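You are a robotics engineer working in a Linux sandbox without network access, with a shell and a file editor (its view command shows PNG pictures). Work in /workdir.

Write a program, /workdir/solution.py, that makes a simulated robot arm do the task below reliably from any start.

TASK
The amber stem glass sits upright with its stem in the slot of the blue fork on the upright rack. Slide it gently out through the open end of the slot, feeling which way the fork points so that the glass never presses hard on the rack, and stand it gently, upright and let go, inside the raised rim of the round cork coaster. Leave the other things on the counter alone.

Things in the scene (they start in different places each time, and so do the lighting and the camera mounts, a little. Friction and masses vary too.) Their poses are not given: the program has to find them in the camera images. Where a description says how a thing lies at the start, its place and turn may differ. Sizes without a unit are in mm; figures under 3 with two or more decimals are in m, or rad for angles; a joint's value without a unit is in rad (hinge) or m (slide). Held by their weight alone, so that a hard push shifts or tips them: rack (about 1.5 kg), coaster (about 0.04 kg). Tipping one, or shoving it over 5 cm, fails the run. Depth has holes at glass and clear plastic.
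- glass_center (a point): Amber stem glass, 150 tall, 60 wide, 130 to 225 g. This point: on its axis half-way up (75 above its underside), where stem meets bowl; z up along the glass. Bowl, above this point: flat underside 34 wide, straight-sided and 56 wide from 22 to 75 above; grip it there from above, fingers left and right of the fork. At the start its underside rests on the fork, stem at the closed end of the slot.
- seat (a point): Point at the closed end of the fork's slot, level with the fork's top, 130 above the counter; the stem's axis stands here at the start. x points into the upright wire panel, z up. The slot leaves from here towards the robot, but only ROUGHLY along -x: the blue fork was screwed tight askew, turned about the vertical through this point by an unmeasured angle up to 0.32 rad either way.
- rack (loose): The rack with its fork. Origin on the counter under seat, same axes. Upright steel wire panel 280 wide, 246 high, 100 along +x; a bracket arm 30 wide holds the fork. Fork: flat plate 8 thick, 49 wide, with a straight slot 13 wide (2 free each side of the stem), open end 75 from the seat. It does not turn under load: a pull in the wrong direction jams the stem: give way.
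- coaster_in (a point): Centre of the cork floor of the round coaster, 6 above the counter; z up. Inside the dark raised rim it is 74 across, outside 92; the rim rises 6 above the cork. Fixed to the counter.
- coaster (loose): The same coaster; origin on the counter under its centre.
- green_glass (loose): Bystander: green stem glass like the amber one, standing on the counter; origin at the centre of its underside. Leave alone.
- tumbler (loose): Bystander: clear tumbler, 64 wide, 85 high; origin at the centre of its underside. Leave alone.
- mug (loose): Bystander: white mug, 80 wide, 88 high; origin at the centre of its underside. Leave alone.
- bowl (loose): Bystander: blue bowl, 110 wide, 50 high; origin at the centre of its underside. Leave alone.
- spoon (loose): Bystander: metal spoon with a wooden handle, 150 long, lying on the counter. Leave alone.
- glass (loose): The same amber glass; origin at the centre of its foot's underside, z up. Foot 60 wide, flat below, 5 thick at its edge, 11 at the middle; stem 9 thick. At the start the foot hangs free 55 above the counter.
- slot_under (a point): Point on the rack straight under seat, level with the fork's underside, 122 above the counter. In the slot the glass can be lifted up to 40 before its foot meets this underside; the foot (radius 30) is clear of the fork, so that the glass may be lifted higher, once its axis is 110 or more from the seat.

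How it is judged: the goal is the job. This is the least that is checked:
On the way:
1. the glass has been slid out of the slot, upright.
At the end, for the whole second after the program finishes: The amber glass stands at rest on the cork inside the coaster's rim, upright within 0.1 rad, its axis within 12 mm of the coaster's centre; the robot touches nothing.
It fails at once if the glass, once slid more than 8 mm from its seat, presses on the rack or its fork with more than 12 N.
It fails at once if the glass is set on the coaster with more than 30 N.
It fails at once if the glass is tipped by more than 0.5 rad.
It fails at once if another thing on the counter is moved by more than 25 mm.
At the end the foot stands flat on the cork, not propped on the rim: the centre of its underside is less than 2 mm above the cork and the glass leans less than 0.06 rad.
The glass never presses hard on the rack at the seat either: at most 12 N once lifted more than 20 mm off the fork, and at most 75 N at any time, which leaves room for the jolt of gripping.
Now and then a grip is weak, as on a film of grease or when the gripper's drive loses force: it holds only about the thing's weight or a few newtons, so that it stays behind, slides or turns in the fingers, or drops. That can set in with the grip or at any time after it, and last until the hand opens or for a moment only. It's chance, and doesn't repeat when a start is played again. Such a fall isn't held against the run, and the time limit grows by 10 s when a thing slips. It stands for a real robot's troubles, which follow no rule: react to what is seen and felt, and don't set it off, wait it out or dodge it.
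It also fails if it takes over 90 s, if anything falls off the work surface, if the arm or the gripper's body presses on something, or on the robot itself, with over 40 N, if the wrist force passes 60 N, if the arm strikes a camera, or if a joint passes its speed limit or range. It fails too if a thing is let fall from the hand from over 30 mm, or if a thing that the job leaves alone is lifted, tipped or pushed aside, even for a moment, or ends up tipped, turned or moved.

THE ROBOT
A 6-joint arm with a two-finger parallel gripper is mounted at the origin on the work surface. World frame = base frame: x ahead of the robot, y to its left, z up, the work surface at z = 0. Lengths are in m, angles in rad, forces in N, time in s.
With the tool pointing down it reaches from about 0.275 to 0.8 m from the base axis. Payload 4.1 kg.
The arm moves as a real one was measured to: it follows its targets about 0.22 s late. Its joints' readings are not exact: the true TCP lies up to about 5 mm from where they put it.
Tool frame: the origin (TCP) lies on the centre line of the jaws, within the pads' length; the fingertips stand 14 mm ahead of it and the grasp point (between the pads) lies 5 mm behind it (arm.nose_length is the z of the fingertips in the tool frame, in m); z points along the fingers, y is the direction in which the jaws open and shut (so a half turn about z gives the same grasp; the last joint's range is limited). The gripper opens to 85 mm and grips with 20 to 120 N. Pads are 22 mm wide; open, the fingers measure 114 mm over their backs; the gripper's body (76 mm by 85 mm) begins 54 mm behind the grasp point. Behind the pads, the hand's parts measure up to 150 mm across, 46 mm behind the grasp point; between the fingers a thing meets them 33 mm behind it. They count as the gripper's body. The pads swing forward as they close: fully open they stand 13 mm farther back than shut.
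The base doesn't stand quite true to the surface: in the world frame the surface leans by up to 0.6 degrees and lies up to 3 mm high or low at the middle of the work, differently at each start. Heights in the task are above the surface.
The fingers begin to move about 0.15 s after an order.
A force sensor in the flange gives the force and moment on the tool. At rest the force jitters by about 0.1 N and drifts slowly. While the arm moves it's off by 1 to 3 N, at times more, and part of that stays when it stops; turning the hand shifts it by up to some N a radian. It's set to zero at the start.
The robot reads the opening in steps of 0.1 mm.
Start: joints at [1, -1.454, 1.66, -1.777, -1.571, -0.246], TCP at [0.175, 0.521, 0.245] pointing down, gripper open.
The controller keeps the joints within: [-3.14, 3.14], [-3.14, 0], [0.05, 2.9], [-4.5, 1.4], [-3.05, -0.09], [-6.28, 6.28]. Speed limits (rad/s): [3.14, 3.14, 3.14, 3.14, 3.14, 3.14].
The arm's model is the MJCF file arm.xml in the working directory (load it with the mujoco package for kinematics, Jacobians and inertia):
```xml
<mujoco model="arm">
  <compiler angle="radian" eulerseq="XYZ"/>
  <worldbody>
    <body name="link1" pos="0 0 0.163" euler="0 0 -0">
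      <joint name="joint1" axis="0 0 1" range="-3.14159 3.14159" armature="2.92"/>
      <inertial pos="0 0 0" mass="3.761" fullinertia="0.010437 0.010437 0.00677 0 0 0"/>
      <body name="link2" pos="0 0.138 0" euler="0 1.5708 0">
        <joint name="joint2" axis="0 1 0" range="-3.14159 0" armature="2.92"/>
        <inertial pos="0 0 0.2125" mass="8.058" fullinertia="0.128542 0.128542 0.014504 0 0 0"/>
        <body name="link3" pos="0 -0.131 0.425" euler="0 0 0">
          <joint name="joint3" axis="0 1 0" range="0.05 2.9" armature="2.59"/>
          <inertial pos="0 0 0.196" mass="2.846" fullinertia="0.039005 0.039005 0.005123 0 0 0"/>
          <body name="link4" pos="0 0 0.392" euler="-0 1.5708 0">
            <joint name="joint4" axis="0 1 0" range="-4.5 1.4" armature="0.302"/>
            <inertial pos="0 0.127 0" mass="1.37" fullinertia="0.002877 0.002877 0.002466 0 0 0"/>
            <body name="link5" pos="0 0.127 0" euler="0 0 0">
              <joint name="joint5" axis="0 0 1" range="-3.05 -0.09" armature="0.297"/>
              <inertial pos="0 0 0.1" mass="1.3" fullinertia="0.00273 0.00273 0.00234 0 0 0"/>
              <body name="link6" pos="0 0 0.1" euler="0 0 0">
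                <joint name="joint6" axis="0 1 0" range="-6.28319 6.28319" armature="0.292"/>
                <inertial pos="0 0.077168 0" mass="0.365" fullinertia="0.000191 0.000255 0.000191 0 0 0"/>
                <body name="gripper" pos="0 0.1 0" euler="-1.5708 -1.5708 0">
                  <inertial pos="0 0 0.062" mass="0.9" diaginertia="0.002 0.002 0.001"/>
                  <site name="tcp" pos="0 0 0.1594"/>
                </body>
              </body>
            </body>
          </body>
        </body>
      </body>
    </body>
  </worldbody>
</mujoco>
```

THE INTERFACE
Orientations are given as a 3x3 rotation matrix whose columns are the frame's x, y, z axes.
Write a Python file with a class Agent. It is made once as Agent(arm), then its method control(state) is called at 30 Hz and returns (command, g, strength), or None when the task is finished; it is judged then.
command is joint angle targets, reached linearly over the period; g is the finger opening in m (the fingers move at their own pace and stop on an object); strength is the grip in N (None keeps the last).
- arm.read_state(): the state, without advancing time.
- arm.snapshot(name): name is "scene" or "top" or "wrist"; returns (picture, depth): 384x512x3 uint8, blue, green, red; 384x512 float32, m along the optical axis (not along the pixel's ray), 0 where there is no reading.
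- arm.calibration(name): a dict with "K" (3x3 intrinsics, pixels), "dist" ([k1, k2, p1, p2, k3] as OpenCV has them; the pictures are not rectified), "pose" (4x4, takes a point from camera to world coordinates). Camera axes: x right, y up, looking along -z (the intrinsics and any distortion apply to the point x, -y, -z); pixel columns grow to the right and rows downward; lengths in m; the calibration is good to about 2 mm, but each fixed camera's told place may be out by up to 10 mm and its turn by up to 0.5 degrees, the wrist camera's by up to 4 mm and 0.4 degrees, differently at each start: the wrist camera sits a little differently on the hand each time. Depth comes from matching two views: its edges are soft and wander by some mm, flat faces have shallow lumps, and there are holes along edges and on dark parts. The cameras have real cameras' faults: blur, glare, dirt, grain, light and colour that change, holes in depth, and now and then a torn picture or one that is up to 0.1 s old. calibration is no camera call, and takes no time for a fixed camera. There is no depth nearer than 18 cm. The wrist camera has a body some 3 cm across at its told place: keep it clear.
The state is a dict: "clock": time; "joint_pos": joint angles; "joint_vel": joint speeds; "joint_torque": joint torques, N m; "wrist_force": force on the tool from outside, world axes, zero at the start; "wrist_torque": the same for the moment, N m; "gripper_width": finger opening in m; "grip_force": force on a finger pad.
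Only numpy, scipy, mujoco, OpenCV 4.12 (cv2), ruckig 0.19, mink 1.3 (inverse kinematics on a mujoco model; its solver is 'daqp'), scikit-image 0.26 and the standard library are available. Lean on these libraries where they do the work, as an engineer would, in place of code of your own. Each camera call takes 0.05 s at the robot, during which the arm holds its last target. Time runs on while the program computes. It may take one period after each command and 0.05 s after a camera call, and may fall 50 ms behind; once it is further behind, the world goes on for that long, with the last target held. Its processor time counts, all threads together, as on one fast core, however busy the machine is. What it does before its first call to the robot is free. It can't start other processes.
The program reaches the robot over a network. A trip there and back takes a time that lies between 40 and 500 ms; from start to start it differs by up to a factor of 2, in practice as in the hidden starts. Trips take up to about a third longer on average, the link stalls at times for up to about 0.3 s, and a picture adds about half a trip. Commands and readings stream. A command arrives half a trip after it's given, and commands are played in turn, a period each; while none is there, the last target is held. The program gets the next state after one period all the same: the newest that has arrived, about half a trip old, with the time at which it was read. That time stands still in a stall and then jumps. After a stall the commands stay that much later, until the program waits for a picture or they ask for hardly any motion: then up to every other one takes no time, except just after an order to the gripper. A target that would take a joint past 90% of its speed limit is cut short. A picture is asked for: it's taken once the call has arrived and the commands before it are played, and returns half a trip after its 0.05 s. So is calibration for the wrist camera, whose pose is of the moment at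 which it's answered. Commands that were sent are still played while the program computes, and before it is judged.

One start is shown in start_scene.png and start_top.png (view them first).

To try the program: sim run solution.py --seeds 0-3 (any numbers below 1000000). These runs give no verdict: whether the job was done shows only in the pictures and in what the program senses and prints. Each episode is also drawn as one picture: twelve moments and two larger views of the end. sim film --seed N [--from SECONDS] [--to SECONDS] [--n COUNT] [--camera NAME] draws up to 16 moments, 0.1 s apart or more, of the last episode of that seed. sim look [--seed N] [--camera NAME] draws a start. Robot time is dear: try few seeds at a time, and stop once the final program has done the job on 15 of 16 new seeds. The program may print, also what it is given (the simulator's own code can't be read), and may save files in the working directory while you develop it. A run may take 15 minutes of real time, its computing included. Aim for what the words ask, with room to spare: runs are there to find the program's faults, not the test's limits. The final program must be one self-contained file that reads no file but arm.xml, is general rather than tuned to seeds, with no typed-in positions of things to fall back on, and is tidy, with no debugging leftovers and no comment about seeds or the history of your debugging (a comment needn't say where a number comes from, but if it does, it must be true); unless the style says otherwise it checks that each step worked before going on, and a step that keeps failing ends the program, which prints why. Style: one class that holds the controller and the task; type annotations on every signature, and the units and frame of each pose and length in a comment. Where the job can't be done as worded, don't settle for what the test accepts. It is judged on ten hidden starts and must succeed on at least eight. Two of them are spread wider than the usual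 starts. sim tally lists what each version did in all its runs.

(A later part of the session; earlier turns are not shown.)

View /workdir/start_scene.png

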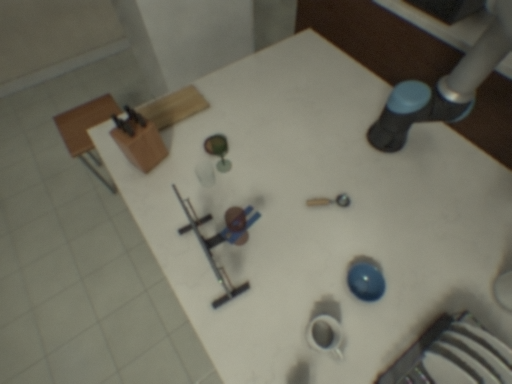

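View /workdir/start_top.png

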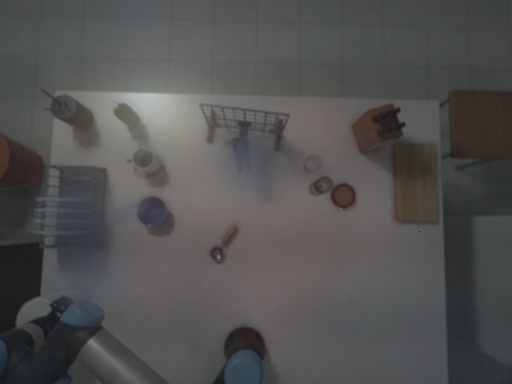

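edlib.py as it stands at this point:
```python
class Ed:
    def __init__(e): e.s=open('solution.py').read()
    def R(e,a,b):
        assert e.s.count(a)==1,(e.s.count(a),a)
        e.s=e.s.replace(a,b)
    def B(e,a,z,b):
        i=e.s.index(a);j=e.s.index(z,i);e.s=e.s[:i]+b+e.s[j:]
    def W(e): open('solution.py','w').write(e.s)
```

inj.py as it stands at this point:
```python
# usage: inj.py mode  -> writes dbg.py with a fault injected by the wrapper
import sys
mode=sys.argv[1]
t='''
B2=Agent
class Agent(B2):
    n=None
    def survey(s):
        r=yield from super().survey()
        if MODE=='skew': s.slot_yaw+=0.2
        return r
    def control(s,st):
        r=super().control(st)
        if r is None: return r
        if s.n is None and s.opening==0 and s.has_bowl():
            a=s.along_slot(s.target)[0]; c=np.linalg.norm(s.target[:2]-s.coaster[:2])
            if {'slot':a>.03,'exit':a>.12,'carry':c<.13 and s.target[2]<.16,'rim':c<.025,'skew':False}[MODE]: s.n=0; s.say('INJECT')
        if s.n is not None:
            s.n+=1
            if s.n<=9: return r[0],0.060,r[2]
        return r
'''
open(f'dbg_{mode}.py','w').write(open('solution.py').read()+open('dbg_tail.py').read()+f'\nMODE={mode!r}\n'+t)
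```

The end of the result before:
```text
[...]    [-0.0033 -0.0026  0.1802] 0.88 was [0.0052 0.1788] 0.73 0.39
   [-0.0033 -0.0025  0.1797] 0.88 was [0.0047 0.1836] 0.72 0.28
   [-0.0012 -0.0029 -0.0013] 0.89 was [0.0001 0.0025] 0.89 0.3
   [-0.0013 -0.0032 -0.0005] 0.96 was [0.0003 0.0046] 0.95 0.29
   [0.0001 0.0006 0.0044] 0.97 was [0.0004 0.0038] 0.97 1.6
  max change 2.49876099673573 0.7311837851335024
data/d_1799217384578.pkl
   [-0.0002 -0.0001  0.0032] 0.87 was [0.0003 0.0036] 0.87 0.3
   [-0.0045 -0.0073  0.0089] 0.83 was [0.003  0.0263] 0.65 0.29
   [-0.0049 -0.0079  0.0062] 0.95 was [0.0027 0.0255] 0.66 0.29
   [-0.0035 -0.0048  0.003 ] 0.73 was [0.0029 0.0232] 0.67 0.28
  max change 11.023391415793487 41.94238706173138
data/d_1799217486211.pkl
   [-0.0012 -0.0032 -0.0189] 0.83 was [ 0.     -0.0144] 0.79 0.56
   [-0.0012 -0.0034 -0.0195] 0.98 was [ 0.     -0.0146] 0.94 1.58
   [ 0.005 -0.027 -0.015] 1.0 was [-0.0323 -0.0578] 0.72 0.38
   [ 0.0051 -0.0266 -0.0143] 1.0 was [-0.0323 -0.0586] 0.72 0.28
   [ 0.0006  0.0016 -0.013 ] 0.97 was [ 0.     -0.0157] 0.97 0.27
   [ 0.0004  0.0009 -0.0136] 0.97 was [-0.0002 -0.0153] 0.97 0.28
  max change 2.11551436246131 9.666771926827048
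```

```bash
cd /workdir; cat > ed.py <<'E'
from edlib import Ed
e=Ed()
e.R('''            seen = yield from self.fit_in_hand(np.zeros(3), x=2 * span, y=span,
                                               pitch=np.arange(-0.24, 0.241, 0.015))
''','''            view = yield from self.look()
            seen = self.fit_in_hand(view, np.zeros(3), x=2 * span, y=span,
                                    pitch=np.arange(-0.24, 0.241, 0.015))
''')
e.R('''    def fit_in_hand(self, guess: np.ndarray, **grids: np.ndarray) -> Steps:
        """Look at the held glass; returns its place in the form of self.held, or None."""
        view = yield from self.look()
''','''    def fit_in_hand(self, view: View, guess: np.ndarray,
                    **grids: np.ndarray) -> Optional[np.ndarray]:
        """The held glass's place near a guess, both as in self.held, or None if it is unseen."""
''')
e.B('            seen = yield from self.fit_in_hand(\n','            problem = (f"has slid','''            view = yield from self.look()
            self.usual = self.load()
            grids = {"z": np.arange(-0.036, 0.005, 0.002), "pitch": np.arange(-0.36, 0.361, 0.015)}
            seen = self.fit_in_hand(view, self.gripped[:3], **grids,
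                                    x=np.arange(-0.012, 0.0121, 0.002))
            if seen is not None and np.all(np.abs(seen - self.gripped)[[0, 2]] < (0.0025, 0.0055)):
                # A shift along the pads looks much like a slide down them: with the shift ruled
                # out, the slide is measured more finely.
                seen = self.fit_in_hand(view, self.gripped[:3], **grids)
            if seen is None:
                problem = "does not show in the fingers"
                continue
            self.held = seen
            shift, _, rise, turned = seen - self.gripped
            if np.all(np.abs([shift, rise, turned]) < (0.0025, 0.003, 0.08)) and self.grip_is_firm():
                return True
''')
e.W()
E
python ed.py; for m in slot exit rim skew; do python inj.py $m; done
(sim run dbg_slot.py --seeds 12; sim run dbg_exit.py --seeds 14;  sim run dbg_rim.py --seeds 15) | cut -c1-170
```

```text
seed 12: ran (60.24 s, 3.27 s of it while the program computed)
  peaks (forces smoothed over 0.04 s; joint_speed as a share of its limit): {'wrist_N': 4.59, 'joint_speed': 0.55}
  printed:
            fit 6.5 80 ['x', 'y'] [-0.0009 -0.0071  0.      0.      0.      0.    ] 0.99
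            fit 10.8 48 ['x', 'y'] [ 0.0124 -0.0309  0.      0.      0.      0.    ] 0.99
            fit 12.3 48 ['x', 'y'] [ 0.0003 -0.001   0.      0.      0.      0.    ] 1.0
            fit 12.3 84 ['x', 'y', 'yaw'] [ 5.000e-04  1.000e-04  0.000e+00  0.000e+00  0.000e+00 -5.778e-01] 0.93
            fit 15.4 48 ['x', 'y'] [-0.0014  0.0018  0.      0.      0.      0.    ] 1.0
            fit 15.4 84 ['x', 'y', 'yaw'] [ 4.000e-04  9.000e-04  0.000e+00  0.000e+00  0.000e+00 -5.832e-01] 0.93
            fit 15.4 80 ['x', 'y'] [-0.0016  0.0086  0.      0.      0.      0.    ] 1.0
     15.4 s  coaster at [ 0.487 -0.358  0.002], seat at [ 0.541  0.166 -0.   ], slot towards 2.860 rad
            fit 19.8 72 ['x', 'y', 'pitch'] [0.0001 0.0004 0.     0.     0.0067 0.    ] 0.8
            fit 21.1 72 ['z', 'pitch', 'x'] [-0.0009  0.     -0.0014  0.      0.0013  0.    ] 0.8
            fit 21.1 72 ['z', 'pitch'] [0.     0.     0.0009 0.     0.0037 0.    ] 0.79
     23.2 s  INJECT
            fit 24.3 72 ['z', 'pitch', 'x'] [-0.004   0.     -0.0048  0.      0.0114  0.    ] 0.84
            fit 24.8 72 ['z', 'pitch', 'x'] [-0.0054  0.     -0.009   0.      0.0066  0.    ] 0.82
     24.8 s  the hold failed: the glass has slid -5 mm along and 9 mm down and turned -0.00 rad, gripped with 43 N
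            fit 27.3 80 ['x', 'y'] [-0.0251 -0.0037  0.      0.      0.      0.    ] 0.58
            fit 27.3 80 ['x', 'y'] [0.0014 0.0002 0.     0.     0.     0.    ] 0.89
            fit 27.3 80 ['x', 'y', 'roll', 'pitch'] [ 0.0001 -0.      0.      0.0094  0.0196  0.    ] 0.9
     27.3 s  the glass stands 533.3 mm from the coaster's centre, leaning 0.022 rad
            fit 31.3 72 ['x', 'y', 'pitch'] [-0.0006  0.0004  0.      0.      0.0082  0.    ] 0.77
            fit 32.8 72 ['z', 'pitch', 'x'] [-0.0003  0.     -0.0012  0.      0.005   0.    ] 0.85
            fit 32.8 72 ['z', 'pitch'] [ 0.      0.     -0.0005  0.      0.007   0.    ] 0.85
            fit 35.5 72 ['z', 'pitch', 'x'] [-0.0004  0.     -0.0017  0.      0.0044  0.    ] 0.93
            fit 35.5 72 ['z', 'pitch'] [ 0.      0.     -0.0007  0.      0.0049  0.    ] 0.93
     37.3 s  stem is out of the slot; it pressed with at most 0.2 N and steered by 0.000 rad
     38.3 s  carrying the glass 27 mm above the counter
            fit 50.0 72 ['z', 'pitch', 'x'] [0.0001 0.     0.0001 0.     0.0012 0.    ] 0.98
            fit 50.0 72 ['z', 'pitch'] [ 0.      0.     -0.0002  0.      0.001   0.    ] 0.98
     56.4 s  the foot touched -0.1 mm from where expected
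            fit 58.6 80 ['x', 'y'] [-0.0009  0.0012  0.      0.      0.      0.    ] 0.84
            fit 58.6 80 ['x', 'y'] [ 0.0283 -0.0079  0.      0.      0.      0.    ] 0.59
            fit 58.6 80 ['x', 'y', 'roll', 'pitch'] [ 0.0027 -0.0014  0.      0.0066  0.0152  0.    ] 0.85
     58.6 s  the glass stands 1.8 mm from the coaster's centre, leaning 0.017 rad
     58.6 s  done
    data/d_1799217768972.pkl
seed 12 drawn, picture: /workdir/pics/film_15_12.png
1 run
seed 14: ran (45.89 s, 3.19 s of it while the program computed)
  peaks (forces smoothed over 0.04 s; joint_speed as a share of its limit): {'wrist_N': 2.9, 'joint_speed': 0.54}
  printed:
            fit 5.9 80 ['x', 'y'] [-0.0037 -0.0111  0.      0.      0.      0.    ] 0.99
            fit 10.0 48 ['x', 'y'] [-0.0546 -0.0288  0.      0.      0.      0.    ] 0.71
            fit 11.6 48 ['x', 'y'] [-0.0007 -0.0015  0.      0.      0.      0.    ] 1.0
            fit 11.6 84 ['x', 'y', 'yaw'] [-4.000e-04 -1.000e-04  0.000e+00  0.000e+00  0.000e+00  3.852e-01] 1.0
            fit 15.2 48 ['x', 'y'] [0.0021 0.0058 0.     0.     0.     0.    ] 1.0
            fit 15.2 84 ['x', 'y', 'yaw'] [1.000e-04 4.000e-04 0.000e+00 0.000e+00 0.000e+00 3.768e-01] 1.0
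            fit 15.2 80 ['x', 'y'] [-0.002   0.0096  0.      0.      0.      0.    ] 1.0
     15.2 s  coaster at [ 0.431 -0.274 -0.001], seat at [ 0.598  0.117 -0.003], slot towards 3.717 rad
            fit 19.6 72 ['x', 'y', 'pitch'] [-0.0002  0.0007  0.      0.     -0.0009  0.    ] 0.77
            fit 20.9 72 ['z', 'pitch', 'x'] [ 0.0004  0.      0.0009  0.     -0.0032  0.    ] 0.84
            fit 20.9 72 ['z', 'pitch'] [ 0.      0.     -0.0001  0.     -0.0046  0.    ] 0.84
            fit 24.0 72 ['z', 'pitch', 'x'] [-0.0004  0.     -0.0043  0.     -0.0036  0.    ] 0.89
            fit 24.0 72 ['z', 'pitch'] [ 0.      0.     -0.0035  0.     -0.0027  0.    ] 0.87
            fit 24.6 72 ['z', 'pitch', 'x'] [-0.0005  0.     -0.0045  0.     -0.0048  0.    ] 0.9
            fit 24.6 72 ['z', 'pitch'] [ 0.      0.     -0.0035  0.     -0.0029  0.    ] 0.87
     24.6 s  the hold failed: the glass has slid 0 mm along and 3 mm down and turned -0.00 rad, gripped with 51 N
            fit 27.7 80 ['x', 'y'] [-0.0101 -0.0018  0.      0.      0.      0.    ] 0.44
            fit 27.7 80 ['x', 'y'] [ 0.0004 -0.0002  0.      0.      0.      0.    ] 0.89
            fit 27.7 80 ['x', 'y', 'roll', 'pitch'] [ 0.0001 -0.0001  0.      0.0035  0.0095  0.    ] 0.88
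     27.7 s  the glass stands 393.6 mm from the coaster's centre, leaning 0.010 rad
            fit 31.4 72 ['x', 'y', 'pitch'] [-0.0007  0.0007  0.      0.     -0.0011  0.    ] 0.87
            fit 32.7 72 ['z', 'pitch', 'x'] [ 0.0002  0.      0.0006  0.     -0.002   0.    ] 0.86
            fit 32.7 72 ['z', 'pitch'] [ 0.      0.      0.0003  0.     -0.0017  0.    ] 0.86
            fit 34.8 72 ['z', 'pitch', 'x'] [ 0.0001  0.      0.0005  0.     -0.002   0.    ] 0.97
            fit 34.8 72 ['z', 'pitch'] [ 0.      0.      0.0004  0.     -0.0029  0.    ] 0.97
     36.6 s  stem is out of the slot; it pressed with at most 0.1 N and steered by 0.000 rad
     37.3 s  INJECT
     37.6 s  carrying the glass 27 mm above the counter
     38.0 s  the hold failed: the glass is out of the fingers
            fit 40.4 80 ['x', 'y'] [ 0.0701 -0.0586  0.      0.      0.      0.    ] 0.44
            fit 40.4 80 ['x', 'y'] [-0.0734 -0.0725  0.      0.      0.      0.    ] 0.37
            fit 42.2 80 ['x', 'y'] [ 0.0016 -0.0694  0.      0.      0.      0.    ] 0.33
            fit 42.2 80 ['x', 'y'] [-0.0383 -0.0805  0.      0.      0.      0.    ] 0.32
            fit 42.7 80 ['x', 'y'] [ 0.0003 -0.0701  0.      0.      0.      0.    ] 0.38
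            fit 42.7 80 ['x', 'y'] [-0.0378 -0.0805  0.      0.      0.      0.    ] 0.28
            fit 44.3 80 ['x', 'y'] [ 0.0019 -0.0212  0.      0.      0.      0.    ] 0.35
            fit 44.3 80 ['x', 'y'] [-0.0676 -0.0728  0.      0.      0.      0.    ] 0.24
     44.3 s  gave up: the glass is not seen standing where it left the hand
    data/d_1799217865682.pkl
seed 14 drawn, picture: /workdir/pics/film_16_14.png
1 run
seed 15: ran (76.66 s, 3.99 s of it while the program computed)
  peaks (forces smoothed over 0.04 s; joint_speed as a share of its limit): {'wrist_N': 2.98, 'joint_speed': 0.55}
  printed:
            fit 6.1 80 ['x', 'y'] [ 0.0022 -0.0032  0.      0.      0.      0.    ] 0.99
            fit 9.9 48 ['x', 'y'] [ 0.0046 -0.0291  0.      0.      0.      0.    ] 1.0
            fit 11.4 48 ['x', 'y'] [ 0.0003 -0.0006  0.      0.      0.      0.    ] 1.0
            fit 11.4 84 ['x', 'y', 'yaw'] [ 2.000e-04 -8.000e-04  0.000e+00  0.000e+00  0.000e+00 -5.196e-01] 1.0
            fit 14.5 48 ['x', 'y'] [ 0.0001 -0.0046  0.      0.      0.      0.    ] 1.0
            fit 14.5 84 ['x', 'y', 'yaw'] [-6.000e-04 -3.000e-04  0.000e+00  0.000e+00  0.000e+00 -5.101e-01] 1.0
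            fit 14.5 80 ['x', 'y'] [-0.0002  0.0053  0.      0.      0.      0.    ] 0.99
     14.5 s  coaster at [ 0.53  -0.214 -0.004], seat at [ 0.598  0.024 -0.002], slot towards 2.667 rad
            fit 19.1 72 ['x', 'y', 'pitch'] [ 0.0008  0.0002  0.      0.     -0.0023  0.    ] 0.81
            fit 20.4 72 ['z', 'pitch', 'x'] [-0.0005  0.     -0.0007  0.     -0.0025  0.    ] 0.86
            fit 20.4 72 ['z', 'pitch'] [0.     0.     0.0001 0.     0.0006 0.    ] 0.86
            fit 25.0 72 ['z', 'pitch', 'x'] [-0.0005  0.     -0.0009  0.     -0.0018  0.    ] 0.98
            fit 25.0 72 ['z', 'pitch'] [0.     0.     0.0002 0.     0.0009 0.    ] 0.97
     26.8 s  stem is out of the slot; it pressed with at most 0.2 N and steered by 0.000 rad
     27.7 s  carrying the glass 27 mm above the counter
     39.3 s  INJECT
            fit 41.5 72 ['z', 'pitch', 'x'] [ 0.0022  0.     -0.0173  0.     -0.0901  0.    ] 0.9
            fit 42.3 72 ['z', 'pitch', 'x'] [ 0.0023  0.     -0.0171  0.     -0.0896  0.    ] 0.89
     42.3 s  the hold failed: the glass has slid 2 mm along and 17 mm down and turned -0.09 rad, gripped with 45 N
            fit 44.7 80 ['x', 'y'] [ 0.0069 -0.0098  0.      0.      0.      0.    ] 0.88
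            fit 44.7 80 ['x', 'y'] [ 0.0091 -0.011   0.      0.      0.      0.    ] 0.44
            fit 46.2 80 ['x', 'y'] [ 0.0084 -0.0036  0.      0.      0.      0.    ] 0.76
            fit 46.2 80 ['x', 'y'] [-0.003   0.0043  0.      0.      0.      0.    ] 0.33
            fit 46.2 80 ['x', 'y', 'roll', 'pitch'] [-0.0011  0.002   0.      0.123   0.1212  0.    ] 0.92
     46.2 s  the glass stands 58.9 mm from the coaster's centre, leaning 0.173 rad
            fit 51.7 72 ['x', 'y', 'pitch'] [ 7.300e-03 -1.000e-04  0.000e+00  0.000e+00  1.176e-01  0.000e+00] 0.51
     51.7 s  no good grip on the bowl: 0 N at 0 mm
            fit 53.8 80 ['x', 'y'] [ 0.0107 -0.0041  0.      0.      0.      0.    ] 0.51
            fit 53.8 80 ['x', 'y'] [-0.0353 -0.0442  0.      0.      0.      0.    ] 0.31
            fit 53.8 80 ['x', 'y', 'roll', 'pitch'] [-0.0035  0.0012  0.      0.0988  0.184   0.    ] 0.93
     53.8 s  the glass stands 66.5 mm from the coaster's centre, leaning 0.209 rad
            fit 58.8 72 ['x', 'y', 'pitch'] [0.0054 0.0027 0.     0.     0.2156 0.    ] 0.5
     58.8 s  no good grip on the bowl: 0 N at 0 mm
            fit 60.9 80 ['x', 'y'] [ 0.0066 -0.0026  0.      0.      0.      0.    ] 0.5
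            fit 60.9 80 ['x', 'y'] [-0.0631 -0.0719  0.      0.      0.      0.    ] 0.25
            fit 60.9 80 ['x', 'y', 'roll', 'pitch'] [-0.0038  0.0015  0.      0.1095  0.2126  0.    ] 0.93
     60.9 s  the glass stands 69.5 mm from the coaster's centre, leaning 0.239 rad
            fit 65.8 72 ['x', 'y', 'pitch'] [0.0039 0.0042 0.     0.     0.24   0.    ] 0.53
     65.8 s  no good grip on the bowl: 0 N at 0 mm
            fit 67.9 80 ['x', 'y'] [ 0.0049 -0.0019  0.      0.      0.      0.    ] 0.5
            fit 67.9 80 ['x', 'y'] [-0.0625 -0.072   0.      0.      0.      0.    ] 0.28
            fit 67.9 80 ['x', 'y', 'roll', 'pitch'] [-0.0037  0.0015  0.      0.1121  0.2213  0.    ] 0.94
     67.9 s  the glass stands 70.7 mm from the coaster's centre, leaning 0.248 rad
            fit 72.7 72 ['x', 'y', 'pitch'] [0.0036 0.0047 0.     0.     0.2452 0.    ] 0.54
     72.7 s  no good grip on the bowl: 0 N at 0 mm
            fit 75.0 80 ['x', 'y'] [ 0.0041 -0.0029  0.      0.      0.      0.    ] 0.46
            fit 75.0 80 ['x', 'y'] [-0.0627 -0.072   0.      0.      0.      0.    ] 0.29
            fit 75.0 80 ['x', 'y', 'roll', 'pitch'] [-0.0036  0.0023  0.      0.1199  0.2259  0.    ] 0.92
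     75.0 s  the glass stands 71.2 mm from the coaster's centre, leaning 0.256 rad
     75.0 s  gave up: the glass is not on the coaster after 5 attempts
    data/d_1799218004154.pkl
seed 15 drawn, picture: /workdir/pics/film_17_15.png
1 run
```

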